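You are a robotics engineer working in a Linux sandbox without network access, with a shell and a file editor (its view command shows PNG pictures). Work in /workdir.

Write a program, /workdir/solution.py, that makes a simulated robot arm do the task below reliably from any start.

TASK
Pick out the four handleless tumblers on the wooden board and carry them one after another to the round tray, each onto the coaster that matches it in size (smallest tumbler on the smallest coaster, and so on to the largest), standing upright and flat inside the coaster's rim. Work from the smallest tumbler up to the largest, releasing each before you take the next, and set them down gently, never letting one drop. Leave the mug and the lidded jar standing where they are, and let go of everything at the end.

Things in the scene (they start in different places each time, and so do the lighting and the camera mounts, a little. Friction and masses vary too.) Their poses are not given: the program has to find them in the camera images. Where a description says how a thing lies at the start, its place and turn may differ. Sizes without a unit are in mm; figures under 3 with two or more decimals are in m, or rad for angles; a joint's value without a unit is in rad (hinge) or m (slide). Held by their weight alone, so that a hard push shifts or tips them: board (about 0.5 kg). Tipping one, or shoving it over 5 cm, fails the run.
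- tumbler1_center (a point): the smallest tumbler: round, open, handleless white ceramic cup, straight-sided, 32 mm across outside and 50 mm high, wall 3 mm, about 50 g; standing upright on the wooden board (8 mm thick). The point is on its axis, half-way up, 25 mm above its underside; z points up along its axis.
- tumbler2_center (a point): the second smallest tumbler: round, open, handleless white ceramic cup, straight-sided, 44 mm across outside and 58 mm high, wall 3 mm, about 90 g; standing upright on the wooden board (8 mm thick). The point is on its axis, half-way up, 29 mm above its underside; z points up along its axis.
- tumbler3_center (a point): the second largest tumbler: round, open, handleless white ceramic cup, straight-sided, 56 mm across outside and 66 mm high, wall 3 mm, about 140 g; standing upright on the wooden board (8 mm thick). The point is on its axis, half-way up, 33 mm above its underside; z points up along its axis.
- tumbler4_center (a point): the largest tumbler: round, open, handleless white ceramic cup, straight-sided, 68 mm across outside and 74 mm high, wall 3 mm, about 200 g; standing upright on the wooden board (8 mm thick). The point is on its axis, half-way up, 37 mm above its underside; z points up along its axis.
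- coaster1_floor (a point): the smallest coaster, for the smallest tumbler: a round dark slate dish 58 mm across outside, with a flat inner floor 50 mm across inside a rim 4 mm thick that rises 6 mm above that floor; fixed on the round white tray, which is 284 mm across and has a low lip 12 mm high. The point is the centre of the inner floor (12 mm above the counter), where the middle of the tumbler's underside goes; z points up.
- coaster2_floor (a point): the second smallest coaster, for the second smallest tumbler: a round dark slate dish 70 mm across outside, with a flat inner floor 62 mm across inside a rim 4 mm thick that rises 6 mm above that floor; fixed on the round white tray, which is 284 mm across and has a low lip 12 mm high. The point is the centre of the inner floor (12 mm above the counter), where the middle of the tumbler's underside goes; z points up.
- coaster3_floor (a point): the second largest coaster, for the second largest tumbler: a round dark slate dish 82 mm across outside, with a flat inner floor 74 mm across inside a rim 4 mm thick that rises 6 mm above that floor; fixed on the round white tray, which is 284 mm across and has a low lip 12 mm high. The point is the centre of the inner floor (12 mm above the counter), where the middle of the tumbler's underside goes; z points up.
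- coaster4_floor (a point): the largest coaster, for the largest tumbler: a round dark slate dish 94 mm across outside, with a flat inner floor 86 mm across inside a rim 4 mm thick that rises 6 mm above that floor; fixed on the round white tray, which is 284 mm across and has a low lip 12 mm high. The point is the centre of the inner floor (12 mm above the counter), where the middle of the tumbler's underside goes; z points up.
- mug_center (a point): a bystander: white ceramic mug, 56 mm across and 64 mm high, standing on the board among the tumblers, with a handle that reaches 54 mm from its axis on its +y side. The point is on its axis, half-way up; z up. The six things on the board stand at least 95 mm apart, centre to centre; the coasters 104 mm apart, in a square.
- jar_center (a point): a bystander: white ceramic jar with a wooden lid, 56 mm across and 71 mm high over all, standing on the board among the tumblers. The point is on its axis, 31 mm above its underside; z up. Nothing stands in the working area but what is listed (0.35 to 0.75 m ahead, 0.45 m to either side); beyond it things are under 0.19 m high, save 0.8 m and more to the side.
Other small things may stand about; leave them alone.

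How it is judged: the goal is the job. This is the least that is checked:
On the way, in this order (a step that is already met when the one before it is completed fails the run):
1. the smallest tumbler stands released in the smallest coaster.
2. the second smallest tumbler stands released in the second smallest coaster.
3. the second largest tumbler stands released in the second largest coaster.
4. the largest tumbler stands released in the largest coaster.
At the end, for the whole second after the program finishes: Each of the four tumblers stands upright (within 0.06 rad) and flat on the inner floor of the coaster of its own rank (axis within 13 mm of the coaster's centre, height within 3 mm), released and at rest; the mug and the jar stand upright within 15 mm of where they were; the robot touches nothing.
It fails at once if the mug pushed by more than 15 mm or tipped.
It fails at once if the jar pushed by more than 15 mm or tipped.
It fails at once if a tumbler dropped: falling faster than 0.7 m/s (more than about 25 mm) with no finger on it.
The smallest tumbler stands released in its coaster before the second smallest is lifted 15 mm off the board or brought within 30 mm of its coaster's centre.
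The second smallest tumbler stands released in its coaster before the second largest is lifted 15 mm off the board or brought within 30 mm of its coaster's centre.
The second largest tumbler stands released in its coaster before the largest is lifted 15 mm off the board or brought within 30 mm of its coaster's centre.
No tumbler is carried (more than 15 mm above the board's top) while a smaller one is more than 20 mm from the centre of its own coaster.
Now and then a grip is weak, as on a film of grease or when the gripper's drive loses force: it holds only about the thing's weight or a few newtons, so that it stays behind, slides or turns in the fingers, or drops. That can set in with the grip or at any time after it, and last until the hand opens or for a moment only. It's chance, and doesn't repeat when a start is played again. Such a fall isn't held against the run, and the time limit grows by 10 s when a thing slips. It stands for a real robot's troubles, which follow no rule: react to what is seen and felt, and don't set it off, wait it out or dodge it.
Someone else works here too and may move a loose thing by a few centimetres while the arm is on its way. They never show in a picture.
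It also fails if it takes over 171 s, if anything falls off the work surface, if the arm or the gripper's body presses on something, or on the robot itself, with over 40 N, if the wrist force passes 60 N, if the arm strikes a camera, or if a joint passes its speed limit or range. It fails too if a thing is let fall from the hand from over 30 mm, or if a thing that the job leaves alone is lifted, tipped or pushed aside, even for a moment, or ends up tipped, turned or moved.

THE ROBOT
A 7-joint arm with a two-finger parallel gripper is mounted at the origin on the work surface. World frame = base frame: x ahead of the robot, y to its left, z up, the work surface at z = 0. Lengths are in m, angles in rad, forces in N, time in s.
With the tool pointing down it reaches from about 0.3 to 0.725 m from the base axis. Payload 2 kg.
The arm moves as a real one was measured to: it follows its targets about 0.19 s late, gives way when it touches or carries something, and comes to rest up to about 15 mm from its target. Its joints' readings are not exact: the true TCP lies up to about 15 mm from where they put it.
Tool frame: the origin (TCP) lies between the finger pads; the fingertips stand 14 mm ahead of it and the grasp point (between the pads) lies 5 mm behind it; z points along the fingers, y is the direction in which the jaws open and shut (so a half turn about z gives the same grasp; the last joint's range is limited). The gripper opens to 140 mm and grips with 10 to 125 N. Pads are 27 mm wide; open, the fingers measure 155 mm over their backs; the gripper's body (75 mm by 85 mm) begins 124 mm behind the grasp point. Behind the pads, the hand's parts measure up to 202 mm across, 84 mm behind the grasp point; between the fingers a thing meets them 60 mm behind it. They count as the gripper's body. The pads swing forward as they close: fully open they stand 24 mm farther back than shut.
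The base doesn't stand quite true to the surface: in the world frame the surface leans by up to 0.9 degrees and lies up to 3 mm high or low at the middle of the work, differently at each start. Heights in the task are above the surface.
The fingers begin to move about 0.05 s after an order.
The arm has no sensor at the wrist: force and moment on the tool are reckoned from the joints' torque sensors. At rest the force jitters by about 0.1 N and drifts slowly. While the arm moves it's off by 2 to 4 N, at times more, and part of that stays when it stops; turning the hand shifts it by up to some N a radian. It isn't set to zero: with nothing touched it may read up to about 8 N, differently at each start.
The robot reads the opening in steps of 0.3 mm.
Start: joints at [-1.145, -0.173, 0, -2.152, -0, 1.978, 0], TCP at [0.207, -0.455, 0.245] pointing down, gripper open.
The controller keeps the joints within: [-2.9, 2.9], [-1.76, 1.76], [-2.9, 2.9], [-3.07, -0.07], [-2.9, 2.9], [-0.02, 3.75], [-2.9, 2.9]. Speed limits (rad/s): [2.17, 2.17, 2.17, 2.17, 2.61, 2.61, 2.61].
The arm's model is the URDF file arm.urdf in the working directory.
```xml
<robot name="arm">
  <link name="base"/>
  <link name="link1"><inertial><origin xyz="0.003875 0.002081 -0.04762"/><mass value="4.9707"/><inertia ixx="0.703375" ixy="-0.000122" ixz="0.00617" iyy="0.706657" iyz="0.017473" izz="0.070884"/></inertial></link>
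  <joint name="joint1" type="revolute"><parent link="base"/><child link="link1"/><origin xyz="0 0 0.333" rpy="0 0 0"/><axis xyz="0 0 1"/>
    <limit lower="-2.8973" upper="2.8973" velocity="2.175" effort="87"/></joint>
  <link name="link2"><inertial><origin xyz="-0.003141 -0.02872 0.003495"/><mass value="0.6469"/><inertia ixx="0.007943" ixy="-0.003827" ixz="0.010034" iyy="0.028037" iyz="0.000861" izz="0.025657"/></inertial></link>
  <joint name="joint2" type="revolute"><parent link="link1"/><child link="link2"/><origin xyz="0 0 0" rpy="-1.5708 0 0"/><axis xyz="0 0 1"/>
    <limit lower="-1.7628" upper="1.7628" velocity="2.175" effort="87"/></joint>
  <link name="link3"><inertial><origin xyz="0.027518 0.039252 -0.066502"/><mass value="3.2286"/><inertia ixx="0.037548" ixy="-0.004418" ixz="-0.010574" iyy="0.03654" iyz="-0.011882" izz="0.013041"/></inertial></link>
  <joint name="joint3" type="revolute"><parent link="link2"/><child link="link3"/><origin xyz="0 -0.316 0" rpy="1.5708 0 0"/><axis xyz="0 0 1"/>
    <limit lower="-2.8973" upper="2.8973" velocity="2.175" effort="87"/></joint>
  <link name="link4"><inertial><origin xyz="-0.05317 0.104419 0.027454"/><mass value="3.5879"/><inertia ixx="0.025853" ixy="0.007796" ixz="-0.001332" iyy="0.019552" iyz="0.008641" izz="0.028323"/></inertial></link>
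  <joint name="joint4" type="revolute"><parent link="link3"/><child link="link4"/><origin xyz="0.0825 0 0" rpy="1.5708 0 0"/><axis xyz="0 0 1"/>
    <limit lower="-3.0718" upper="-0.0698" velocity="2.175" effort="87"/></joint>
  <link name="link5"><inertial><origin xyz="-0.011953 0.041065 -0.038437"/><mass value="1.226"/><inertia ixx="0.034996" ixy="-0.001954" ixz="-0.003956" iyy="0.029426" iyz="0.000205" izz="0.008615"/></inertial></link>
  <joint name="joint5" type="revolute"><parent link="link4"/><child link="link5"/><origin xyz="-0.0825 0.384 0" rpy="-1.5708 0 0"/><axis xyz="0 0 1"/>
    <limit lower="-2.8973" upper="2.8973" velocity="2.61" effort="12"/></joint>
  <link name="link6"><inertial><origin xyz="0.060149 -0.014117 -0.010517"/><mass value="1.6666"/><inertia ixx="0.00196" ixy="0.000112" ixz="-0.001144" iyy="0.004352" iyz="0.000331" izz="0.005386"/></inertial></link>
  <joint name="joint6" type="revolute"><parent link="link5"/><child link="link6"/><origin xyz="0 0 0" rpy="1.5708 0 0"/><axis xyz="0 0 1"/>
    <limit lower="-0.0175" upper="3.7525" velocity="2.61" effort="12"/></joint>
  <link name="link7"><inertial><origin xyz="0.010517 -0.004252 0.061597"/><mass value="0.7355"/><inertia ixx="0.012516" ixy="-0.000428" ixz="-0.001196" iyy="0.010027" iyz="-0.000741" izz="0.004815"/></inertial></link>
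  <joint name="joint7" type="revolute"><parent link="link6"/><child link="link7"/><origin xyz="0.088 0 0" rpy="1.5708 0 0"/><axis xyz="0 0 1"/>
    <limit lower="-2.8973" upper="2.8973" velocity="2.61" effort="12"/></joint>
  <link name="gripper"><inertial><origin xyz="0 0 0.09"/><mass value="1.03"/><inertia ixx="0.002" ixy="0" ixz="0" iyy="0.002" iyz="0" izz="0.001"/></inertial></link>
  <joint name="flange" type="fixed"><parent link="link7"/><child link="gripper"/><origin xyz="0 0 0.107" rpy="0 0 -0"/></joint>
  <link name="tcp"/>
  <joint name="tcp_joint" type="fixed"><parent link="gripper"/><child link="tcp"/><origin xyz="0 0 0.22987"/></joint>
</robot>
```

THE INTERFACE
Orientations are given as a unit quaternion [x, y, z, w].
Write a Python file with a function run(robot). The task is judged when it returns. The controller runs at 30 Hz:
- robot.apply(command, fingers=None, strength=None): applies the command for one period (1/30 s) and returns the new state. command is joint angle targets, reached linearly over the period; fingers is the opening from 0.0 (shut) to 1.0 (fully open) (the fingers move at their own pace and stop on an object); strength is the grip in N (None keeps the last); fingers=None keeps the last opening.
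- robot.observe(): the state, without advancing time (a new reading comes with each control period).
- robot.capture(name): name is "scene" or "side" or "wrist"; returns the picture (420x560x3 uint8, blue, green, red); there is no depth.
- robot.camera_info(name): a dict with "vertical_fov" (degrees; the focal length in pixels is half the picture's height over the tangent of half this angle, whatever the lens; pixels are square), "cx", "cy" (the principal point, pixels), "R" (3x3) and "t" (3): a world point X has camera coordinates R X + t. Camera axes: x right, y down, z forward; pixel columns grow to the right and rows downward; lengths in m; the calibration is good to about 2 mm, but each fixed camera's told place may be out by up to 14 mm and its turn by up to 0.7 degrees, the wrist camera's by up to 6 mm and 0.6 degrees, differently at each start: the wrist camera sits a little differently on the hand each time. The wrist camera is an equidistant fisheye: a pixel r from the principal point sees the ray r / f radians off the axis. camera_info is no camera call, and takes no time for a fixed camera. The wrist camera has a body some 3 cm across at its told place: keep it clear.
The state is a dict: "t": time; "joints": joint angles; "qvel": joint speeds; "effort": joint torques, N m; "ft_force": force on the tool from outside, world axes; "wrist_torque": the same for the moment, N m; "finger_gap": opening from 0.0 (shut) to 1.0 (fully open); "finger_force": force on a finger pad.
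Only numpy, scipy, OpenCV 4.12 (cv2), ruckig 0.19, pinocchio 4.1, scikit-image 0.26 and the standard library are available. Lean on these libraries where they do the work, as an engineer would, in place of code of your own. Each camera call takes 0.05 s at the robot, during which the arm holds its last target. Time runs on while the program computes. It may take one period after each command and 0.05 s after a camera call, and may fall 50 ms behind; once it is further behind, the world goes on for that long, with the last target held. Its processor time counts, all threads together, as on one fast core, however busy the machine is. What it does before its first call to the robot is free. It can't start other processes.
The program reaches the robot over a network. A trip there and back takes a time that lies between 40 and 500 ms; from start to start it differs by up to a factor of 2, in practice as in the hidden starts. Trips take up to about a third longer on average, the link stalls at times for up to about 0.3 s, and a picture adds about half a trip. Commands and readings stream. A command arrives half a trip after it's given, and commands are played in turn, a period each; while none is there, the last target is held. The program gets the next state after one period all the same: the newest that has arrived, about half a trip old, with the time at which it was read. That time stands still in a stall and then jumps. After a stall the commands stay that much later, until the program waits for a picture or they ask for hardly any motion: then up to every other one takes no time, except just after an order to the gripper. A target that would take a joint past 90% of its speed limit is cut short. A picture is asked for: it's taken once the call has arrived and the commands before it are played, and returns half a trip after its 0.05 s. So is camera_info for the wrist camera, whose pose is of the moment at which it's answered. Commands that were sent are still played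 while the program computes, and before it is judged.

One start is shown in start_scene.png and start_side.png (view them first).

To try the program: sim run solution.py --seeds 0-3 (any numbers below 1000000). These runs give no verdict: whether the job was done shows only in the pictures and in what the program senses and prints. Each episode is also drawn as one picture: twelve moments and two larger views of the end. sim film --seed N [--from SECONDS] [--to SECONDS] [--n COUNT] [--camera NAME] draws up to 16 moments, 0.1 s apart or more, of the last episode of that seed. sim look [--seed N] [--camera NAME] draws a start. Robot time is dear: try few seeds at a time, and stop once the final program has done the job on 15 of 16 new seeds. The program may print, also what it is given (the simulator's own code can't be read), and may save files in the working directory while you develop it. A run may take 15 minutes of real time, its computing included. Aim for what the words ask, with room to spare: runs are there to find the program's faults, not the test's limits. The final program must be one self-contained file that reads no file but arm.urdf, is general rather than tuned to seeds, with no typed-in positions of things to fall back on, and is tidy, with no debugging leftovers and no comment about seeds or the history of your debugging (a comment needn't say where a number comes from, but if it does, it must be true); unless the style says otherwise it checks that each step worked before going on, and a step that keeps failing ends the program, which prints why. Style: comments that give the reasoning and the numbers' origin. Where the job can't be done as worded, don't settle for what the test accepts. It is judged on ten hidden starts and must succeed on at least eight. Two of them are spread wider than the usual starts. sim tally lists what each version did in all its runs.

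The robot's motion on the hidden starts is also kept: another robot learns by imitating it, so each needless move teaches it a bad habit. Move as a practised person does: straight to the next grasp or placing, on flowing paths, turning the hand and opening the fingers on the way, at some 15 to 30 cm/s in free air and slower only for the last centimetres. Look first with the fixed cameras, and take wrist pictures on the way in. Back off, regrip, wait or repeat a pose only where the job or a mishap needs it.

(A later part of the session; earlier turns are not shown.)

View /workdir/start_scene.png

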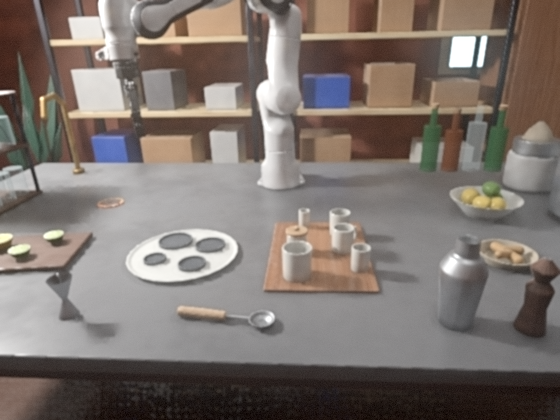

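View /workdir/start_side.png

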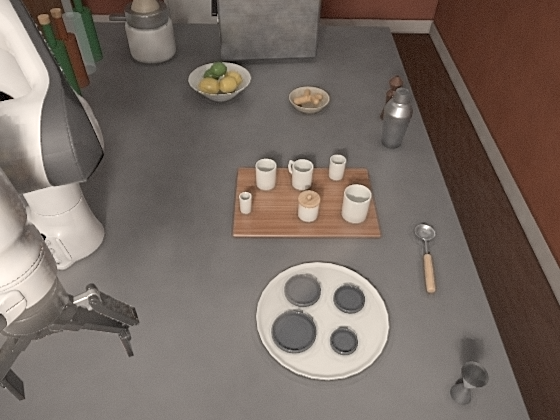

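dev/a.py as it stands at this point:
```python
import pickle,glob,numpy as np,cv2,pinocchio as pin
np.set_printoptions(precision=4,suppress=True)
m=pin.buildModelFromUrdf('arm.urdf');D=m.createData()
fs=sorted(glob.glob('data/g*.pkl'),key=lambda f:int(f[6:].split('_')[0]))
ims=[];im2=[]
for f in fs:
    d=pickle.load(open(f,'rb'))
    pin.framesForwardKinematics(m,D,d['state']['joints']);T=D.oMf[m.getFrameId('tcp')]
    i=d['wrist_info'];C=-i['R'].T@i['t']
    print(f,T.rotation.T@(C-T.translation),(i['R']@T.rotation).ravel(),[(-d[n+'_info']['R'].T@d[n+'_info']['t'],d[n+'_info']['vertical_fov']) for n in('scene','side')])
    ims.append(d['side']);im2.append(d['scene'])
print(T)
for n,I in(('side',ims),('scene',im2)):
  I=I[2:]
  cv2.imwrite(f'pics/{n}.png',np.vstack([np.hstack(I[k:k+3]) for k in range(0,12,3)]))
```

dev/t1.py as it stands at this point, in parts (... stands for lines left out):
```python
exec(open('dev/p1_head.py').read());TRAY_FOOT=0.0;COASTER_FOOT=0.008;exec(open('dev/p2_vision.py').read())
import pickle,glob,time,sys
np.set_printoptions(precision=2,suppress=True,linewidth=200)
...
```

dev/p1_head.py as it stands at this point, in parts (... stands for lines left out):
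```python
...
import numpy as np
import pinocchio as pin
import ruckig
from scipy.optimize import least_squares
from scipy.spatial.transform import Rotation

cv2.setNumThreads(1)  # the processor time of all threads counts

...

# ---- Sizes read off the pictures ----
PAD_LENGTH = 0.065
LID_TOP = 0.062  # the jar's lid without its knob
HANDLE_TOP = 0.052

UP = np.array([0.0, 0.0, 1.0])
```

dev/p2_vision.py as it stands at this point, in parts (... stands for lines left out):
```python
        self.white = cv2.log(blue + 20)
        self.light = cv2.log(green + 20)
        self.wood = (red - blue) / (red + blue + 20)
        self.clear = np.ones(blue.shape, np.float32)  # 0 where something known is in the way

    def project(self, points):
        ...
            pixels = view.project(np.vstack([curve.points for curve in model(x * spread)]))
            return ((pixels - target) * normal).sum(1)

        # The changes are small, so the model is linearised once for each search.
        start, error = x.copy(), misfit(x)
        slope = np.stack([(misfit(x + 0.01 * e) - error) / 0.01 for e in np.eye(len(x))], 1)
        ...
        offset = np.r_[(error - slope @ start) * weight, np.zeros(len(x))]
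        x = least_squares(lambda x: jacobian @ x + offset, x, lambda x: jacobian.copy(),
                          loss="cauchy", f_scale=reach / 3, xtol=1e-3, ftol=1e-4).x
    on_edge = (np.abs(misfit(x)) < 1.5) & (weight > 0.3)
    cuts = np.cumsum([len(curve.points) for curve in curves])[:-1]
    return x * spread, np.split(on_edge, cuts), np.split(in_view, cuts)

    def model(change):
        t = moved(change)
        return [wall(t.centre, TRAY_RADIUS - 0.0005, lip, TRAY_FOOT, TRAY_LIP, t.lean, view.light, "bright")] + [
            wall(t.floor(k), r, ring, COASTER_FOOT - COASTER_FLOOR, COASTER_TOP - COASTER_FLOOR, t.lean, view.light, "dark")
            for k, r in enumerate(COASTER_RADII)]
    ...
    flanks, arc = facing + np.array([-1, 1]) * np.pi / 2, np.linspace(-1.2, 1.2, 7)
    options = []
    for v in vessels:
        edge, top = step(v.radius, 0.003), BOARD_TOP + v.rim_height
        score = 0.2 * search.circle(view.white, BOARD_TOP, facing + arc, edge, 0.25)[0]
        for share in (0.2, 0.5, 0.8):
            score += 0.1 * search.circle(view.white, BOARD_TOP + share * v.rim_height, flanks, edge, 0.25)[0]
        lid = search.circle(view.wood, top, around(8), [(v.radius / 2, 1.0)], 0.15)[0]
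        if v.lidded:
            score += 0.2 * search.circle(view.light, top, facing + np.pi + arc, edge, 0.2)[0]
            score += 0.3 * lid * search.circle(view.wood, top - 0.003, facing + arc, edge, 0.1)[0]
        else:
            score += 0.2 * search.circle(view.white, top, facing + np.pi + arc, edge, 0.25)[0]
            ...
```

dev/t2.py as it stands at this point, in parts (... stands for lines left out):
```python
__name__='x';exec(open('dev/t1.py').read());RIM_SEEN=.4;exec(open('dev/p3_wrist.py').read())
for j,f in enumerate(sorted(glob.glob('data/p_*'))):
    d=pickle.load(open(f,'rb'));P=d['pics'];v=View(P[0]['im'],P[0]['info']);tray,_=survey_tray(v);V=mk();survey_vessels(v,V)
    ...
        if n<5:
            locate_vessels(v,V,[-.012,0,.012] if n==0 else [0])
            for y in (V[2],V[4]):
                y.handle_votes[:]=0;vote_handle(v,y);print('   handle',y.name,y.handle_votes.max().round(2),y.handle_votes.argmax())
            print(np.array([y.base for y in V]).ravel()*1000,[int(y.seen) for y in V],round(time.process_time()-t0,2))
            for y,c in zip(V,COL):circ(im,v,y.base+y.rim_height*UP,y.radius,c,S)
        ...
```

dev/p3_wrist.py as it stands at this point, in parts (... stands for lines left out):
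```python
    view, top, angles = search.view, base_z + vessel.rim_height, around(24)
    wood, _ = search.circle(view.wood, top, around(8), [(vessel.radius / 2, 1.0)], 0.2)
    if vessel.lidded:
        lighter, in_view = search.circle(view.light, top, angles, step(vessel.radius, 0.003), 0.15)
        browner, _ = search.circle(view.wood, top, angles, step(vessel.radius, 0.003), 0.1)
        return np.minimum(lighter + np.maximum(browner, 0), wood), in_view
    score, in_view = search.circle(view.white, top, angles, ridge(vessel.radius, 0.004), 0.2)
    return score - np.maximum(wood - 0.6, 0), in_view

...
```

```bash
cd /workdir; python - <<'E'
s=open('dev/p1_head.py').read()
s=s.replace("from scipy.optimize import least_squares\nfrom scipy.spatial.transform import Rotation\n","")
s=s.replace("LID_TOP = 0.062  # the jar's lid without its knob\n","LID_TOP, JAR_BODY_RADIUS = 0.061, 0.026  # the lid without its knob; the jar below it\nCOASTER_FOOT = 0.006  # the tray's floor\n")
open('dev/p1_head.py','w').write(s)
s=open('dev/p2_vision.py').read()
a=s.index("        # The changes are small, so");b=s.index("    on_edge = (np.abs")
s=s[:a]+'''        # The changes are small, so the model is linearised once for each search. Points
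        # that caught a shadow or a glint lose their weight from round to round.
        start, error = x.copy(), misfit(x)
        slope = np.stack([(misfit(x + 0.01 * e) - error) / 0.01 for e in np.eye(len(x))], 1)
        for _ in range(8):
            trust = weight / (1 + ((error + slope @ (x - start)) / (reach / 3)) ** 2)
            weighted = slope.T * trust
            x = np.linalg.solve(weighted @ slope + np.eye(len(x)), weighted @ (slope @ start - error))
'''+s[b:]
s=s.replace("TRAY_FOOT, TRAY_LIP","0.0, TRAY_LIP")
s=s.replace("        self.clear = np.ones","        self.lid = self.light + 2 * np.minimum(self.wood, 0.2)  # paler than the board, browner than a cup\n        self.clear = np.ones")
s=s.replace("edge, top = step(v.radius, 0.003), BOARD_TOP","edge, top = step(JAR_BODY_RADIUS if v.lidded else v.radius, 0.003), BOARD_TOP")
s=s.replace("circle(view.light, top, facing + np.pi + arc, edge, 0.2)","circle(view.lid, top, facing + np.pi + arc, step(v.radius, 0.003), 0.2)")
s=s.replace("top - 0.003, facing + arc, edge, 0.1","top - 0.007, facing + arc, step(v.radius, 0.003), 0.1")
open('dev/p2_vision.py','w').write(s)
s=open('dev/p3_wrist.py').read()
a=s.index("        lighter, in_view");b=s.index("    score, in_view = search.circle(view.white, top, angles, ridge")
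s=s[:a]+'''        score, in_view = search.circle(view.lid, top, angles, step(vessel.radius, 0.003), 0.15)
        return np.minimum(score, wood) - 0.3, in_view  # a plain edge is weaker proof than a rim
'''+s[b:]
s="\nRIM_SEEN = 0.4  # a rim in full view scores near 1, wood grain and wrong sizes far less\n\n"+s
open('dev/p3_wrist.py','w').write(s)
E
cat > dev/p4_arm.py <<'E'

# ================================= Arm =================================

# The arm behaves like springs and dampers in each joint and at the flange, with dry
# friction. These figures come from fitting that model to logged test moves.
JOINT_SPRINGS = np.array([28.0, 27.0, 52.0, 24.0, 35.0, 22.0, 8.2])
JOINT_DAMPERS = np.array([4.0, 7.6, 5.2, 5.6, 3.0, 2.1, 1.1])
FLANGE_SPRINGS = np.array([406.0] * 3 + [15.0] * 3)
FLANGE_DAMPERS = np.array([39.0] * 3 + [2.0] * 3)
FRICTION = np.array([0.70, 0.98, 0.63, 0.95, 0.5, 0.55, 0.37])
TORQUE_BIAS = np.array([-0.12, 0.68, -0.16, -0.32, 0.0, 0.0, 0.0])
ROTOR_INERTIA = 0.05

# Top speed, acceleration and jerk.
ACROSS = (0.29, 0.8, 5.0)
VERTICAL = (0.20, 0.8, 6.0)
CAREFUL = (0.12, 0.5, 5.0)  # going down among the vessels
TURNING = (1.2, 3.0, 20.0)
TOUCH_SPEED = 0.02
WRIST_RANGE = 2.6  # of the last joint's 2.9


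def profile(distance, limits, end_speed=0.0):
    """The way covered after each control period of a smooth move from rest."""
    if abs(distance) < 1e-5:
        return np.array([distance])
    order, path = ruckig.InputParameter(1), ruckig.Trajectory(1)
    order.target_position, order.target_velocity = [abs(distance)], [end_speed]
    order.max_velocity, order.max_acceleration, order.max_jerk = ([limit] for limit in limits)
    ruckig.Ruckig(1).calculate(order, path)
    count = int(np.ceil(path.duration / DT))
    return np.sign(distance) * np.array([path.at_time(path.duration * k / count)[0][0] for k in range(1, count + 1)])


def delayed(values, start, count):
    """`values` laid into `count` periods from period `start`: 0 before, the last after."""
    return np.r_[np.zeros(start), values, np.full(count - start - len(values), values[-1])]


def plan(start, goal, lowest, descent=VERTICAL, end_speed=0.0):
    """One flowing arc from pose to pose: rise, cross and sink overlap as far as they may.

    `lowest(xy)` gives the least safe height of the TCP at each place. Right above the
    start and the goal the hand may be lower, as it only moves up or down there.
    """
    span, turn = goal[:2] - start[:2], goal[3] - start[3]
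    length = np.linalg.norm(span)
    # Crossing and turning share one timing, that of whichever takes longer.
    shares = [profile(d, limits) / d for d, limits in ((length, ACROSS), (turn, TURNING)) if abs(d) > 1e-5]
    share = max(shares, key=len, default=np.ones(1))
    xy = start[:2] + share[:, None] * span
    # The 40 mm for the turn is about the radius at which the pads swing round.
    sweep = length + 0.04 * abs(turn)
    leaving, arriving = share * sweep < 0.003, (1 - share) * sweep < 0.003
    floor = np.where(leaving | arriving, -np.inf, lowest(xy))
    top = max(start[2], goal[2], floor.max() + 0.003)
    rise, sink = profile(top - start[2], VERTICAL), profile(goal[2] - top, descent, end_speed)

    for wait in range(len(rise) + 1):
        count = max(wait + len(share), len(rise))
        if np.all(start[2] + delayed(rise, 0, count)[wait:wait + len(share)] >= floor):
            break
    for sink_from in range(max(wait + len(share) - len(sink), len(rise) // 2), count + 1):
        total = max(count, sink_from + len(sink))
        z = start[2] + delayed(rise, 0, total) + delayed(sink, sink_from, total)
        if np.all(z[wait:wait + len(share)] >= floor):
            break
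    share = delayed(share, wait, total)
    return np.column_stack([start[:2] + share[:, None] * span, z, start[3] + share * turn])


def tool_axes(yaw):
    c, s = np.cos(yaw), np.sin(yaw)
    return np.array([[c, s, 0], [s, -c, 0], [0, 0, -1.0]])


class Arm:
    """Follows hand poses closely by ordering what the springs need to get there."""

    def __init__(self, robot):
        self.robot = robot
        self.model = pin.buildModelFromUrdf("arm.urdf")
        self.data = self.model.createData()
        self.tcp, self.flange = (self.model.getFrameId(name) for name in ("tcp", "gripper"))
        self.state = robot.observe()
        self.joints = self.state["joints"].copy()  # where the joints are meant to be
        self.pose = self.measured_pose()
        self.recent = [self.joints] * 16
        self.slide = np.zeros(7)  # which way each joint is being helped over its friction
        self.load = 0.0
        self.opening, self.strength = MAX_GAP, None

    @property
    def gap(self):
        return self.state["finger_gap"] * MAX_GAP

    def frame(self, joints=None):
        """The TCP and the tool's axes, by default from the latest reading."""
        pin.framesForwardKinematics(self.model, self.data, self.state["joints"] if joints is None else joints)
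        placement = self.data.oMf[self.tcp]
        return placement.translation.copy(), placement.rotation.copy()

    def measured_pose(self):
        tcp, axes = self.frame()
        # Of the yaws a whole turn apart, take the one that the last joint really has.
        rough = self.state["joints"][0] - self.state["joints"][6]
        yaw = np.arctan2(axes[1, 0], axes[0, 0])
        return np.r_[tcp, rough + (yaw - rough + np.pi) % (2 * np.pi) - np.pi]

    def jacobian(self, joints, frame):
        return pin.computeFrameJacobian(self.model, self.data, joints, frame, pin.LOCAL_WORLD_ALIGNED)

    def solve(self, pose, joints):
        """Inverse kinematics from a nearby solution; joint 3 stays at 0, the elbow up."""
        wanted = tool_axes(pose[3])
        for _ in range(12):
            tcp, axes = self.frame(joints)
            error = np.r_[pose[:3] - tcp, pin.log3(wanted @ axes.T), -joints[2]]
            if np.abs(error).max() < 1e-5:
                break
            joints = joints + np.linalg.solve(np.vstack([self.jacobian(joints, self.tcp), np.eye(7)[2]]), error)
        inside = (joints > self.model.lowerPositionLimit + 0.03) & (joints < self.model.upperPositionLimit - 0.03)
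        if np.abs(error).max() > 1e-3 or not inside.all():
            raise Failure(f"the arm cannot reach {pose[:3].round(3)}")
        return joints

    def tick(self, joints, speed=np.zeros(7), acceleration=np.zeros(7)):
        """One control period towards `joints`, with the lag and the friction made up for."""
        # A reading answers a target of 0.1 to 0.5 s ago; take the one that fits it best.
        errors = np.array(self.recent[:-2]) - self.state["joints"]
        error = errors[np.linalg.norm(errors, axis=1).argmin()]
        # At rest the help stays below the friction, so that it cannot cause hunting.
        help_ = np.tanh((0.4 * speed + error) / 0.002) * np.interp(np.abs(speed), [0, 0.02], [0.8, 1.0])
        self.slide += 0.6 * (help_ - self.slide)

        jacobian = self.jacobian(joints, self.flange)
        springs = np.diag(JOINT_SPRINGS) + jacobian.T * FLANGE_SPRINGS @ jacobian
        dampers = np.diag(JOINT_DAMPERS) + jacobian.T * FLANGE_DAMPERS @ jacobian
        torque = pin.rnea(self.model, self.data, joints, speed, acceleration).copy()
        torque -= pin.computeGeneralizedGravity(self.model, self.data, joints)
        torque += ROTOR_INERTIA * acceleration + dampers @ speed + FRICTION * self.slide - TORQUE_BIAS
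        torque += jacobian[2] * 9.81 * self.load
        self.state = self.robot.apply(joints + np.linalg.solve(springs, torque), self.opening / MAX_GAP, self.strength)
        self.joints, self.recent = joints, self.recent[1:] + [joints]

    def hold(self, periods):
        for _ in range(periods):
            self.tick(self.joints)

    def follow(self, poses, watch=None, opening=None, open_above=-np.inf):
        """Run along the poses. If `watch` returns something, brake and return that.

        The fingers go to `opening` on the way, once the TCP is higher than `open_above`.
        """
        path = [self.joints]
        for pose in poses:
            path.append(self.solve(pose, path[-1]))
        path = np.array(path + path[-1:])
        speeds = np.gradient(path, DT, axis=0)
        accelerations = np.gradient(speeds, DT, axis=0)
        for k, pose in enumerate(poses, 1):
            if opening is not None and pose[2] > open_above:
                self.opening = opening
            self.tick(path[k], speeds[k], accelerations[k])
            self.pose = pose
            event = watch() if watch else None
            if event:
                if event == "lost":
                    self._brake(poses[k - 1:])
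                return event
        self.hold(1)
        return None

    def _brake(self, poses):
        """Come to rest within a third of a second without leaving the path."""
        progress = np.cumsum(np.linspace(1, 0, 10, endpoint=False))
        self.follow(np.column_stack([np.interp(progress, np.arange(len(poses)), column) for column in poses.T]))

    def give_way(self):
        """Stop pressing on what has been touched: aim at the height the hand really has."""
        self.pose = np.r_[self.pose[:2], max(self.pose[2], self.frame()[0][2]), self.pose[3]]
        self.joints = self.solve(self.pose, self.joints)
        self.recent = [self.joints] * len(self.recent)

    def capture(self, name):
        """A picture; the reading that comes back with it is of the same moment."""
        image = self.robot.capture(name)
        self.state = self.robot.observe()
        self.recent = [self.joints] * len(self.recent)
        return image


class Feeler:
    """Watches a descent for the moment when the hand, or what it holds, meets something."""

    def __init__(self, arm, light):
        self.arm, self.light = arm, light
        self.readings = []

    def __call__(self):
        state = self.arm.state
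        if not self.readings or state["t"] > self.readings[-1][0]:
            self.readings.append((state["t"], self.arm.frame()[0][2], state["ft_force"][2]))
        t, z, force = np.array(self.readings).T
        now, before = t > t[-1] - 0.11, (t <= t[-1] - 0.11) & (t > t[-1] - 0.6)
        if not before.any():
            return None
        # The force reading wanders by 2 to 4 N as the arm moves, so alone it needs more.
        if force[-2:].min() - np.median(force[t < t[0] + 0.5]) > 7.0:
            return "contact"
        # A light touch shows sooner as a hand that had been sinking and has now stopped.
        stopped = now.sum() > 1 and z[before][-1] - z[-1] < 0.25 * TOUCH_SPEED * (t[-1] - t[before][-1])
        pressing = force[now].mean() - np.median(force[before]) > 0.8
        if self.light and z[0] - z[-1] > 0.005 and stopped and pressing:
            return "contact"
        return None

E
cat > dev/p5_task.py <<'E'

# ================================= Job =================================

GRIP = 40.0  # N: twenty times the largest tumbler's weight
FINGER_ROOM = 0.013  # beside the tumbler, for each pad; the aim is good to about 3 mm
SIDE_ROOM, HEAD_ROOM = 0.018, 0.012  # kept when passing beside or over a thing
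ATTEMPTS = 5


class Job:
    def __init__(self, robot):
        self.arm = Arm(robot)
        self.tumblers = [Vessel(f"tumbler {k + 1}", *size) for k, size in enumerate(TUMBLERS)]
        self.mug = Vessel("mug", *MUG)
        self.vessels = self.tumblers + [self.mug, Vessel("jar", *JAR)]
        self.placed = []
        self.board_seen = self.tray_seen = False  # by the wrist camera
        self.survey(robot)

    def say(self, text):
        print(f"{self.arm.state['t']:6.1f} s  {text}")

    # ---- Looking ----

    def survey(self, robot):
        """Lay out the scene from the side camera and check the wrist camera's mount."""
        view = View(self.arm.capture("side"), robot.camera_info("side"))
        self.tray, tray_score = survey_tray(view)
        scores = survey_vessels(view, self.vessels)
        self.say(f"survey {tray_score:.2f} {np.round(scores, 2)}")

        self.wrist_info = info = robot.camera_info("wrist")
        image = self.arm.capture("wrist")
        tcp, axes = self.arm.frame()
        told = axes.T @ info["R"].T, axes.T @ (-info["R"].T @ info["t"] - tcp)
        *fitted, support = fit_mount(image, info, *told, self.arm.gap)
        self.mount = fitted if support > 0.5 else told

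    def look(self):
        image = self.arm.capture("wrist")
        tcp, axes = self.arm.frame()
        view = View(image, self.wrist_info, axes @ self.mount[0], tcp + axes @ self.mount[1])
        view.hide_hand(tcp, axes, self.arm.gap)
        return view

    def look_at_board(self):
        view = self.look()
        waiting = [v for v in self.vessels if v not in self.placed]
        locate_vessels(view, waiting, [0.0] if self.board_seen else [-0.012, 0.0, 0.012])
        self.board_seen |= any(v.seen for v in waiting)
        # The mug and the third tumbler differ only in the handle.
        twin = self.tumblers[2]
        if twin in waiting:
            for v in (twin, self.mug):
                if v.seen:
                    vote_handle(view, v)
            if twin.handle_votes.max() > self.mug.handle_votes.max():
                for name in ("base", "seen", "handle_votes"):
                    a, b = getattr(twin, name), getattr(self.mug, name)
                    setattr(twin, name, b)
                    setattr(self.mug, name, a)
        self.say(f"board {[int(v.seen) for v in waiting]} handle {twin.handle_votes.max():.1f} {self.mug.handle_votes.max():.1f}")

    def look_at_tray(self, tumbler, in_hand):
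        """Measure the tumbler at the fingers and the tray in one picture."""
        view = self.look()
        tcp, axes = self.arm.frame()
        base, axis, support = fit_tumbler(view, tumbler, tcp + axes @ in_hand, -axes[:, 2], axes[:, 1], 0.018)
        view.hide_cylinder(base, tumbler.radius, tumbler.height, axis)
        for other in self.placed:
            view.hide_cylinder(other.base, other.radius, other.height)
        tray, tray_support = locate_tray(view, self.tray, 0.015 if self.tray_seen else 0.05)
        if tray_support < 0.5:
            raise Failure("the tray does not show in the wrist picture")
        for other in self.placed:
            other.base = other.base + tray.centre - self.tray.centre
        self.tray, self.tray_seen = tray, True
        self.say(f"tray {tray_support:.2f} {(tray.centre*1000).round(1)} {np.degrees(tray.lean[:2,2]).round(1)} held {support:.2f} {(axes.T @ (base - tcp)*1000).round(1)} vs {(in_hand*1000).round(1)} {np.degrees(axis[:2]).round(1)}")
        return (base, axis) if support > 0.5 else (None, None)

    # ---- Keeping clear ----

    def discs(self, skip=None):
        """Everything that stands about, as rows of x, y, radius and top."""
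        rows = [(*v.base[:2], v.radius, v.base[2] + v.height) for v in self.vessels if v is not skip]
        votes, top = self.mug.handle_votes, self.mug.base[2] + self.mug.height
        if votes.max() > 0.5:
            tip = self.mug.base + (HANDLE_REACH - 0.010) * unit(around(36)[votes.argmax()])
            rows.append((*tip[:2], 0.012, top))
        else:  # it may point anywhere
            rows.append((*self.mug.base[:2], HANDLE_REACH, top))
        return np.array(rows)

    def lowest(self, gap, hang, skip=None):
        """The least safe TCP height by place, for a hand that reaches `hang` below it."""
        discs = self.discs(skip)
        hand = np.hypot(gap / 2 + PAD_THICKNESS, PAD_HALF_WIDTH)
        ground = max(self.tray.centre[2] + COASTER_TOP, self.mug.base[2])

        def height(xy):
            near = np.linalg.norm(xy[:, None] - discs[:, :2], axis=-1) < discs[:, 2] + hand + SIDE_ROOM
            return np.where(near, discs[:, 3], ground).max(1) + HEAD_ROOM + hang

        return height

    def choose_yaw(self, xy, penalty):
        """The yaw at `xy` that best trades `penalty(yaws)` against turning the hand."""
        bearing = np.arctan2(xy[1], xy[0])
        yaws = self.arm.pose[3] + np.radians(np.arange(-270, 271, 3))
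        yaws = yaws[np.abs(yaws - bearing) < WRIST_RANGE]
        # A little pull to the middle of the last joint's range leaves room for later turns.
        cost = penalty(yaws) + np.abs(yaws - self.arm.pose[3]) + 0.3 * (yaws - bearing) ** 2
        return yaws[cost.argmin()]

    def grasp_yaw(self, tumbler, room):
        """A yaw at which both open pads stay `room` from the neighbours, or most nearly so."""
        discs = self.discs(tumbler)
        offsets = discs[:, :2] - tumbler.base[:2]
        middle = tumbler.radius + FINGER_ROOM + PAD_THICKNESS / 2

        def crowding(yaws):
            x = np.abs(unit(yaws)[:, :2] @ offsets.T) - PAD_HALF_WIDTH
            y = np.abs(np.abs(unit(yaws + np.pi / 2)[:, :2] @ offsets.T) - middle) - PAD_THICKNESS / 2
            clearance = (np.hypot(np.maximum(x, 0), np.maximum(y, 0)) - discs[:, 2]).min(1)
            return np.maximum(room - clearance, 0) / 0.004

        return self.choose_yaw(tumbler.base, crowding)

    # ---- Picking ----

    def approach(self, tumbler, opening):
        """Come over the tumbler, and stop there once a picture shows it below the hand."""
        arm = self.arm
        for _ in range(ATTEMPTS):
            # Heights from the fixed camera may be out by as much as the joint readings.
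            doubt = 0.0 if self.board_seen else 0.018
            usual = self.lowest(max(opening, arm.opening if self.board_seen else 0), tip_ahead(0.0) + doubt)
            z = max(v.base[2] + v.height for v in self.vessels if v not in self.placed) \
                + HEAD_ROOM + 0.008 + tip_ahead(0.0) + doubt
            goal = np.r_[tumbler.base[:2], z, self.grasp_yaw(tumbler, 0.026)]

            def lowest(xy):
                # Outside the working area, where the arm starts, things stand up to 0.19 m high.
                outside = ((xy[:, 0] < 0.35) | (np.abs(xy[:, 1]) > 0.45)) & (np.linalg.norm(xy - goal[:2], axis=1) > 0.1)
                return np.maximum(usual(xy), np.where(outside & (not self.board_seen), 0.19 + 0.04, 0))

            arm.follow(plan(arm.pose, goal, lowest), opening=opening, open_above=lowest(arm.pose[None, :2])[0] - 0.005)
            self.look_at_board()
            if tumbler.seen and np.linalg.norm(tumbler.base[:2] - goal[:2]) < 0.06:
                return
        raise Failure(f"{tumbler.name} is not to be seen")

    def pick(self, tumbler):
        """Take hold of the tumbler; returns where its base is in the tool frame, or None."""
        arm, width = self.arm, 2 * tumbler.radius
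        opening = width + 2 * FINGER_ROOM
        self.approach(tumbler, opening)
        # The pads cover the upper part, so that it hangs upright. With their tips at least
        # 22 mm up, the links behind them stay above the tallest neighbour.
        tips = max(tumbler.height - 0.038, 0.022)
        goal = np.r_[tumbler.base + (tips + tip_ahead(width)) * UP, self.grasp_yaw(tumbler, 0.016)]
        if arm.follow(plan(arm.pose, goal, self.lowest(opening, tip_ahead(opening)), CAREFUL), Feeler(arm, light=False)):
            self.say(f"the fingers met something on the way down to {tumbler.name}")
            arm.give_way()
            return None

        arm.opening, arm.strength = 0.0, GRIP
        for _ in range(45):
            arm.hold(1)
            if arm.state["finger_force"] > GRIP / 2 or arm.gap < width - 0.008:
                break
        tcp, axes = arm.frame()
        self.say(f"grip {arm.gap*1000:.1f} {arm.state['finger_force']:.1f} err {((tcp-goal[:3])*1000).round(1)}")
        if abs(arm.gap - width) > 0.004 or arm.state["finger_force"] <= GRIP / 2:
            self.say(f"no firm grip on {tumbler.name}")
            arm.opening = opening
            arm.hold(8)
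            return None
        return axes.T @ (tumbler.base - tcp) * (1, 0, 1)  # the pads centre it between them

    # ---- Carrying and placing ----

    def slipped(self, tumbler):
        return "lost" if self.arm.gap < 2 * tumbler.radius - 0.008 else None

    def carry(self, rank, in_hand):
        """Take the tumbler to just above its coaster; False if it is lost on the way."""
        arm, tumbler, floor = self.arm, self.tumblers[rank], self.tray.floor(rank)
        # The camera sits on the tool's -x side, and the fingers hide the other. Turn the
        # hand, if need be, so that the rest of the tray does not lie wholly behind them.
        yaw = self.choose_yaw(floor, lambda yaws: 10 * np.maximum(-0.3 - np.cos(yaws - self.tray.angles[rank]), 0))
        z = floor[2] + in_hand[2] + (0.032 if self.tray_seen else 0.045)
        goal = np.r_[floor[:2] - (tool_axes(yaw) @ in_hand)[:2], z, yaw]
        clear = self.lowest(2 * tumbler.radius, in_hand[2], tumbler)
        # Go straight up until the fingertips are past its rim: should it stay behind,
        # they then leave it standing.
        free = tumbler.base[2] + tumbler.height + tip_ahead(0.0) + 0.003

        def lowest(xy):
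            return np.maximum(clear(xy), np.where(np.linalg.norm(xy - tumbler.base[:2], axis=1) < 0.05, free, 0))

        arm.load = MASSES[rank]
        return not arm.follow(plan(arm.pose, goal, lowest), lambda: self.slipped(tumbler))

    def set_down(self, rank, in_hand):
        """Lower the tumbler until it touches; returns where it is in the hand, or None."""
        arm, tumbler = self.arm, self.tumblers[rank]
        for _ in range(ATTEMPTS):
            base, _ = self.look_at_tray(tumbler, in_hand)
            if self.slipped(tumbler):
                return None
            tcp, axes = arm.frame()
            if base is not None:
                in_hand = axes.T @ (base - tcp)
            floor = self.tray.floor(rank)
            touch = np.r_[floor - tool_axes(arm.pose[3]) @ in_hand, arm.pose[3]]
            # Slow for the last 6 mm, then creep on until the floor is felt.
            near = touch + (0, 0, 0.006, 0)
            lowest = self.lowest(2 * tumbler.radius, in_hand[2], tumbler)
            creep = near - np.arange(1, 0.028 / TOUCH_SPEED / DT)[:, None] * (0, 0, TOUCH_SPEED * DT, 0)
            feeler = Feeler(arm, light=True)
            event = arm.follow(np.vstack([plan(arm.pose, near, lowest, CAREFUL, TOUCH_SPEED), creep]),
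                               lambda: self.slipped(tumbler) or feeler())
            if event == "lost":
                return None
            arm.give_way()
            tcp, axes = arm.frame()
            miss = tcp + axes @ in_hand - floor
            self.say(f"touch {event} miss {(miss*1000).round(1)}")
            if event and np.linalg.norm(miss[:2]) < COASTER_PLAY - 0.003:
                return in_hand
            self.say(f"{tumbler.name} did not land squarely; lifting it to aim again")
            arm.follow(plan(arm.pose, touch + (0, 0, 0.025, 0), lowest))
        raise Failure(f"{tumbler.name} cannot be set down in its coaster")

    def release(self, rank, in_hand):
        """Open the fingers and check that the tumbler stands flat inside the rim."""
        arm, tumbler = self.arm, self.tumblers[rank]
        arm.opening, arm.load = 2 * (tumbler.radius + FINGER_ROOM), 0.0
        arm.hold(7)  # the fingers start after 0.05 s and take 0.1 s
        base, axis = self.look_at_tray(tumbler, in_hand)
        if base is None:
            return False
        tumbler.base = base
        miss = base - self.tray.floor(rank)
        self.say(f"{tumbler.name} released {np.linalg.norm(miss[:2]) * 1000:.1f} mm from its coaster's centre {(miss*1000).round(1)}")
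        return np.linalg.norm(miss[:2]) < COASTER_PLAY

    def transfer(self, rank):
        tumbler = self.tumblers[rank]
        for _ in range(ATTEMPTS):
            in_hand = self.pick(tumbler)
            if in_hand is None:
                continue
            in_hand = self.set_down(rank, in_hand) if self.carry(rank, in_hand) else None
            if in_hand is None:
                self.say(f"{tumbler.name} slipped out")
                self.arm.load = 0
                self.arm.follow(plan(self.arm.pose, self.arm.pose + (0, 0, 0.06, 0), lambda xy: 0*xy[:,0]), opening=0.1)
                self.look(); self.arm.capture("side"); self.arm.capture("scene")
                raise Failure("slip")
            elif self.release(rank, in_hand):
                self.placed.append(tumbler)
                return
        raise Failure(f"{tumbler.name} was not placed in {ATTEMPTS} attempts")

    def withdraw(self):
        """Rise clear of everything."""
        z = self.discs()[:, 3].max() + 0.05
        self.arm.follow(plan(self.arm.pose, np.r_[self.arm.pose[:2], max(z, self.arm.pose[2]), self.arm.pose[3]],
                             lambda xy: np.zeros(len(xy))))


def run(robot):
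    try:
        job = Job(robot)
        for rank in range(len(TUMBLERS)):
            job.transfer(rank)
        job.withdraw()
        job.say("done")
    except Failure as failure:
        print(f"Stopped: {failure}")
E
cat > dev/rec.py <<'E'
import pickle,numpy as np,traceback
G={'__name__':'sol'}
import sys,types
mod=types.ModuleType('sol');sys.modules['sol']=mod
exec(compile(open('solution.py').read(),'solution.py','exec'),mod.__dict__)
class Rec:
    def __init__(s,r): s.r=r;s.log=[];s.pics=[];s.info={};s.ref=[]
    def apply(s,q,f=None,st=None):
        x=s.r.apply(q,f,st);s.log.append((np.array(q),f,x));return x
    def observe(s): return s.r.observe()
    def camera_info(s,n): s.info[n]=s.r.camera_info(n);return s.info[n]
    def capture(s,n):
        a=s.r.observe();im=s.r.capture(n);s.pics.append(dict(n=n,im=im,a=a,b=s.r.observe(),k=len(s.log)));return im
def run(robot):
    R=Rec(robot);tick=mod.Arm.tick
    def t(self,j,*a): R.ref.append(j.copy());return tick(self,j,*a)
    mod.Arm.tick=t
    try: mod.run(R)
    except Exception: print(traceback.format_exc())
    for n in('side','scene'):R.camera_info(n)
    name='data/r_%d.pkl'%(int(R.pics[0]['im'].sum())%100000);print(name)
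    pickle.dump(dict(log=R.log,pics=R.pics,info=R.info,ref=R.ref),open(name,'wb'))
E
cat > dev/mk.sh <<'E'
cat dev/p1_head.py dev/p2_vision.py dev/p3_wrist.py dev/p4_arm.py dev/p5_task.py > solution.py
E
sh dev/mk.sh; OMP_NUM_THREADS=1 python dev/t2.py | grep -v handle;  OMP_NUM_THREADS=1 python dev/t1.py side; sim run dev/rec.py --seeds 2-3
```

```text
data/p_25652.pkl [ 1.43 -1.5  -3.28] 0.8695652173913043
[504.  250.8   8.  376.8 375.6   8.  607.2 183.6   8.  405.6 274.8   8.  511.2 334.8   8.  619.2 303.6   8. ] [ 534.16 -120.97   -0.01]
[527.31 247.87   6.08 401.73 373.48   6.08 632.02 180.67   6.08 428.5  272.16   6.08 536.02 331.63   6.08 644.5  298.1    6.08] [1, 1, 0, 1, 1, 1] 0.13
[526.55 247.9    5.86 400.91 373.64   5.86 631.23 180.79   5.86 427.64 272.23   5.86 535.36 331.97   5.86 643.71 298.22   5.86] [1, 1, 0, 1, 1, 0] 0.05
[526.56 247.84   5.9  400.91 373.53   5.9  631.23 180.72   5.9  427.63 272.19   5.9  535.23 331.89   5.9  643.71 298.15   5.9 ] [1, 1, 0, 1, 1, 0] 0.05
[526.11 250.16   9.45 395.4  369.95   9.45 634.52 186.4    9.45 426.7  269.77   9.45 531.1  334.25   9.45 642.77 300.47   9.45] [1, 1, 1, 1, 1, 0] 0.06
[526.42 249.3    9.17 401.68 374.47   9.17 631.53 180.85   9.17 428.17 273.25   9.17 535.24 332.79   9.17 644.25 299.61   9.17] [1, 1, 1, 1, 1, 0] 0.06
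[ 551.12 -131.81    4.03] 253.4899469344576 [-0.56  1.25] 0.9438202247191011 [ 530.09 -202.04   17.36  480.5  -110.66   14.88  621.5  -152.43   17.17  571.9   -61.05   14.7 ] 0.03
[ 549.91 -129.95    4.9 ] 253.4158802717007 [-1.19  1.99] 0.9565217391304348 [ 528.65 -199.98   18.9   479.21 -108.58   14.69  620.12 -150.49   19.08  570.68  -59.09   14.87] 0.03
data/p_78363.pkl [-3.95  0.3   0.82] 0.8478260869565217
[444.  246.4   8.  345.6 268.    8.  396.  335.2   8.  494.4 332.8   8.  559.2 152.8   8.  612.  263.2   8. ] [ 527.51 -214.45   -0.02]
[447.82 233.41   6.46 347.3  256.94   6.46 400.07 321.99   6.46 499.14 318.05   6.46 562.84 136.35   6.46 611.3  240.5    6.46] [1, 1, 1, 1, 1, 1] 0.13
[447.23 233.39   5.75 346.47 256.89   5.75 399.32 322.18   5.75 498.51 318.3    5.75 562.52 135.85   5.75 610.67 240.48   5.75] [1, 1, 1, 1, 1, 0] 0.06
[447.2  233.32   6.21 346.46 256.76   6.21 399.45 321.96   6.21 498.32 318.03   6.21 562.32 136.09   6.21 610.64 240.36   6.21] [1, 1, 1, 1, 1, 0] 0.05
[445.9  233.5    7.48 344.02 252.92   7.48 394.21 320.45   7.48 493.72 320.6    7.48 564.94 141.16   7.48 613.05 245.52   7.48] [1, 1, 1, 1, 1, 1] 0.06
[446.82 234.42   6.92 345.91 258.     6.92 398.8  323.35   6.92 498.07 319.56   6.92 561.71 137.38   6.92 611.04 239.38   6.92] [1, 1, 1, 1, 1, 1] 0.06
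[ 522.1  -236.36   -2.83] 347.1201375058906 [-0.87  0.95] 0.9306930693069307 [ 593.6  -252.54   10.52  505.52 -307.84   10.1   538.32 -164.48    8.22  450.24 -219.78    7.8 ] 0.03
[ 520.94 -234.87   -3.  ] 347.1302347392011 [-1.05  1.  ] 0.910828025477707 [ 592.4  -251.03   10.6   504.33 -306.34    9.95  537.11 -162.98    8.05  449.04 -218.29    7.4 ] 0.03
data/p_91332.pkl [ 0.12 -1.49  3.74] 0.8695652173913043
[ 534.4 -259.2    8.   356.8 -319.2    8.   460.  -348.     8.   570.4 -343.2    8.   455.2 -242.4    8.   337.6 -232.8    8. ] [455.35 207.52  -0.01]
[ 532.87 -270.26   -2.76  355.27 -330.26   -2.76  458.47 -359.06   -2.76  568.87 -354.26   -2.76  420.17 -250.72   -2.76  336.5  -243.9    -2.76] [0, 1, 0, 0, 1, 1] 0.1
[ 532.87 -270.26   -2.76  355.27 -330.26   -2.76  458.47 -359.06   -2.76  568.87 -354.26   -2.76  420.17 -250.72   -2.76  336.5  -243.9    -2.76] [0, 0, 0, 0, 0, 0] 0.04
[ 532.87 -270.26   -2.76  355.27 -330.26   -2.76  458.47 -359.06   -2.76  568.87 -354.26   -2.76  420.17 -250.72   -2.76  336.5  -243.9    -2.76] [0, 0, 0, 0, 0, 0] 0.04
[ 540.9  -254.39    4.51  355.27 -322.37    4.51  466.25 -350.44    4.51  581.95 -341.69    4.51  455.59 -240.07    4.51  344.53 -233.25    4.51] [1, 1, 1, 1, 1, 0] 0.05
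[ 538.66 -270.53    6.81  353.16 -329.26    6.81  461.23 -361.88    6.81  574.99 -358.57    6.81  455.19 -252.56    6.81  342.28 -245.74    6.81] [1, 1, 1, 1, 1, 0] 0.05
[462.42 220.24  -1.31] 253.6305412101546 [-1.81  0.67] 0.9855072463768116 [441.31 149.82  10.85 532.56 199.67  13.15 482.77 290.94  10.52 391.52 241.09   8.22] 0.03
[460.66 221.16  -1.01] 253.76560510713583 [-2.35  0.89] 0.9924242424242424 [439.61 150.74  11.23 530.71 200.81  14.19 480.73 291.95  10.73 389.63 241.88   7.76] 0.03
data/g0_74167.pkl 0.98 [0.81 0.77 0.79 0.78 0.89 0.61] [-2.35 -5.43  2.65] 1.0 [0.02 0.07 0.01]
data/g1_84199.pkl 0.93 [0.95 0.94 0.96 0.84 0.95 0.6 ] [-3.6  -0.11  2.54] 0.85 [0.02 0.06 0.01]
data/g2_76759.pkl 0.94 [0.92 0.95 0.94 0.93 0.96 0.67] [-3.96  0.31  0.8 ] 0.84 [0.02 0.07 0.01]
data/g3_93060.pkl 0.96 [0.98 0.99 0.94 0.91 0.98 0.71] [ 0.14 -1.51  3.74] 0.87 [0.02 0.05 0.01]
data/g4_39715.pkl 0.84 [0.77 0.71 0.97 0.85 0.81 0.61] [ 1.43 -1.51 -3.28] 0.87 [0.02 0.07 0.01]
data/g5_82793.pkl 0.79 [0.99 0.91 0.9  0.93 0.9  0.66] [ 4.42  0.64 -0.54] 0.89 [0.02 0.07 0.01]
data/g6_70954.pkl 0.91 [0.64 0.92 0.91 0.84 0.86 0.61] [-0.52 -0.07  5.95] 0.78 [0.02 0.07 0.01]
data/g7_27170.pkl 0.78 [0.92 0.97 0.93 1.   0.95 0.73] [-0.4  -2.89  2.98] 0.89 [0.02 0.06 0.01]
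data/g8_54224.pkl 0.82 [0.98 0.96 0.94 0.98 0.9  0.67] [-1.51 -2.58  2.93] 0.76 [0.02 0.06 0.01]
data/g9_67661.pkl 0.84 [0.91 0.94 0.94 0.93 0.96 0.7 ] [0.35 1.65 3.19] 0.87 [0.02 0.05 0.01]
data/g10_92784.pkl 0.78 [0.92 0.91 0.8  0.8  0.77 0.74] [-3.15 -5.41 -1.95] 0.87 [0.02 0.06 0.01]
data/g11_3181.pkl 0.77 [0.67 0.76 0.9  0.88 0.89 0.75] [-4.65  1.71 -0.1 ] 0.87 [0.02 0.08 0.01]
data/g12_64004.pkl 0.87 [0.95 0.96 0.82 0.94 0.96 0.66] [0.16 2.58 4.13] 0.93 [0.02 0.07 0.01]
data/g13_19240.pkl 0.88 [0.96 0.9  0.89 0.93 0.98 0.69] [ 1.64 -1.93  5.21] 0.96 [0.02 0.06 0.01]
seed 2: ran (40.55 s, 0.79 s of it while the program computed)
  peaks (forces smoothed over 0.04 s; joint_speed as a share of its limit): {'wrist_N': 7.55, 'joint_speed': 0.44}
  printed:
       0.2 s  survey 0.94 [0.92 0.95 0.94 0.93 0.96 0.67]
       4.1 s  board [1, 1, 1, 1, 0, 0] handle -1.0 0.0
       5.8 s  grip 29.0 39.4 err [-0.4 -2.   0.1]
       8.6 s  tray 0.92 [ 520.9 -235.4   -4.9] [-0.7  1. ] held 1.00 [-3.9  0.6 36.4] vs [-1.7 -0.  35.6] [ 0.4 -0.5]
       9.9 s  touch contact miss [-0.   0.   3.3]
      10.5 s  tray 0.92 [ 520.  -235.    -4.5] [-1.1  1. ] held 1.00 [-0.6  0.4 41.1] vs [-3.9  0.6 36.4] [-0.7  1.7]
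      10.5 s  tumbler 1 released 4.1 mm from its coaster's centre [ 2.6 -3.2 -3.3]
      13.5 s  board [1, 1, 0, 0, 0] handle 0.0 0.0
      14.9 s  grip 42.9 39.5 err [ 0.9 -0.6  0.7]
      18.2 s  tray 0.91 [ 520.4 -236.3   -1.8] [-1.3  1.5] held 1.00 [-3.8  1.4 23.4] vs [-0.7 -0.  35.3] [-1.2 -0.1]
      19.2 s  touch contact miss [ 2.  -0.2  9.1]
      19.8 s  tray 0.91 [ 519.9 -235.5   -1.4] [-1.6  1.7] held 0.90 [-1.   0.6 24.9] vs [-3.8  1.4 23.4] [-1.9 -0. ]
      19.8 s  tumbler 2 released 5.0 mm from its coaster's centre [5.  0.1 6. ]
      23.3 s  board [1, 0, 1, 0] handle -1.0 0.0
      24.6 s  grip 55.1 38.7 err [ 0.1 -0.5  0.5]
      27.5 s  tray 0.92 [ 521.8 -234.    -2.4] [-1.1  1. ] held 0.87 [-4.   0.7 35.6] vs [-0.1 -0.  39.9] [1.1 0. ]
      28.5 s  touch contact miss [1.3 0.5 5.5]
      29.0 s  tray 0.91 [ 521.2 -233.4   -2.5] [-1.1  0.9] held 0.82 [ 2.4  0.  32.7] vs [-4.   0.7 35.6] [-3.7 -0.2]
      29.0 s  tumbler 3 released 8.3 mm from its coaster's centre [8.2 1.  7.7]
      32.1 s  board [1, 1, 0] handle -1.0 0.0
      33.4 s  grip 67.0 41.4 err [ 1.2 -1.6  1.1]
      36.4 s  tray 0.97 [ 521.6 -235.    -1.4] [-0.8  0.8] held 1.00 [-0.5  0.1 45.6] vs [-1.2 -0.  46.9] [-0.5 -1.4]
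      37.6 s  touch contact miss [1.1 0.2 0.7]
      38.2 s  tray 0.97 [ 520.9 -234.5   -1.6] [-0.8  0.9] held 1.00 [ 0.8 -1.3 46.9] vs [-0.5  0.1 45.6] [-0.4 -0.2]
      38.2 s  tumbler 4 released 2.3 mm from its coaster's centre [ 1.9  1.3 -1.2]
      39.1 s  done
    data/r_78363.pkl
seed 3: ran (40.41 s, 0.73 s of it while the program computed)
  peaks (forces smoothed over 0.04 s; joint_speed as a share of its limit): {'wrist_N': 5.99, 'joint_speed': 0.4}
  printed:
       0.2 s  survey 0.96 [0.98 0.99 0.94 0.91 0.97 0.71]
       2.9 s  board [1, 1, 1, 1, 1, 0] handle -1.0 1.0
       4.6 s  grip 30.7 39.1 err [0.5 0.1 0.5]
       7.1 s  tray 0.98 [462.1 219.9  -1.2] [-1.6  0.5] held 0.93 [-5.4  0.4 26. ] vs [-0.5  0.  36. ] [ 0.4 -0.1]
       8.3 s  touch contact miss [ 1.  -0.1  5.1]
       8.9 s  tray 0.96 [460.  220.7  -1.3] [-2.4  0.9] held 0.87 [-3.7 -0.1 27.1] vs [-5.4  0.4 26. ] [-0.1 -0. ]
       8.9 s  tumbler 1 released 5.3 mm from its coaster's centre [ 5.2 -0.8  2.5]
      11.8 s  board [1, 1, 0, 1, 1] handle -1.0 2.0
      13.1 s  grip 41.9 39.7 err [1.2 0.5 0.6]
      16.4 s  tray 0.94 [461.  219.9  -3.3] [-2.3  0.8] held 0.60 [-11.5   4.8  54.1] vs [-0.6  0.  35.3] [-1.7  1.7]
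      18.4 s  touch contact miss [  0.6  -1.3 -13.9]
      18.9 s  tray 0.95 [460.3 219.9  -3.7] [-2.   0.6] held 0.78 [-11.3   0.2  83.1] vs [-11.5   4.8  54.1] [ 5.8 -4.6]
      18.9 s  tumbler 2 released 4.7 mm from its coaster's centre [  4.2   2.1 -44.1]
      21.8 s  board [1, 0, 1, 1] handle -1.0 3.0
      23.1 s  grip 55.1 40.2 err [0.7 0.7 0.6]
      26.6 s  tray 0.93 [460.7 221.   -2.2] [-2.3  0.5] held 0.83 [-1.5  2.2 33.4] vs [-0.1  0.  40. ] [-2.5  1.9]
      27.5 s  touch contact miss [ 1.  -0.8  7.6]
      28.0 s  tray 0.90 [459.6 221.2  -2.1] [-2.2  0.5] held 0.97 [ 3.2  1.2 38.3] vs [-1.5  2.2 33.4] [-3.3  2. ]
      28.0 s  tumbler 3 released 7.2 mm from its coaster's centre [ 6.6 -2.8  1.5]
      31.6 s  board [1, 1, 0] handle -1.0 3.0
      32.8 s  grip 67.7 41.0 err [0.2 0.3 0.5]
      36.1 s  tray 0.91 [4.611e+02 2.227e+02 2.000e-01] [-2.4  0.1] held 0.97 [ 0.8 -0.4 45. ] vs [ 0.   0.  46.3] [-1.2 -1.9]
      37.5 s  touch contact miss [ 1.2  0.5 -0.6]
      38.1 s  tray 0.91 [459.2 222.6   0. ] [-2.7 -0. ] held 0.98 [ 2.4 -1.  44.3] vs [ 0.8 -0.4 45. ] [-1.1 -1.6]
      38.1 s  tumbler 4 released 4.0 mm from its coaster's centre [ 3.4  2.2 -0.6]
      39.0 s  done
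    data/r_91332.pkl
seed 2 drawn, picture: /workdir/pics/film_19_2.png
seed 3 drawn, picture: /workdir/pics/film_19_3.png
2 run
```

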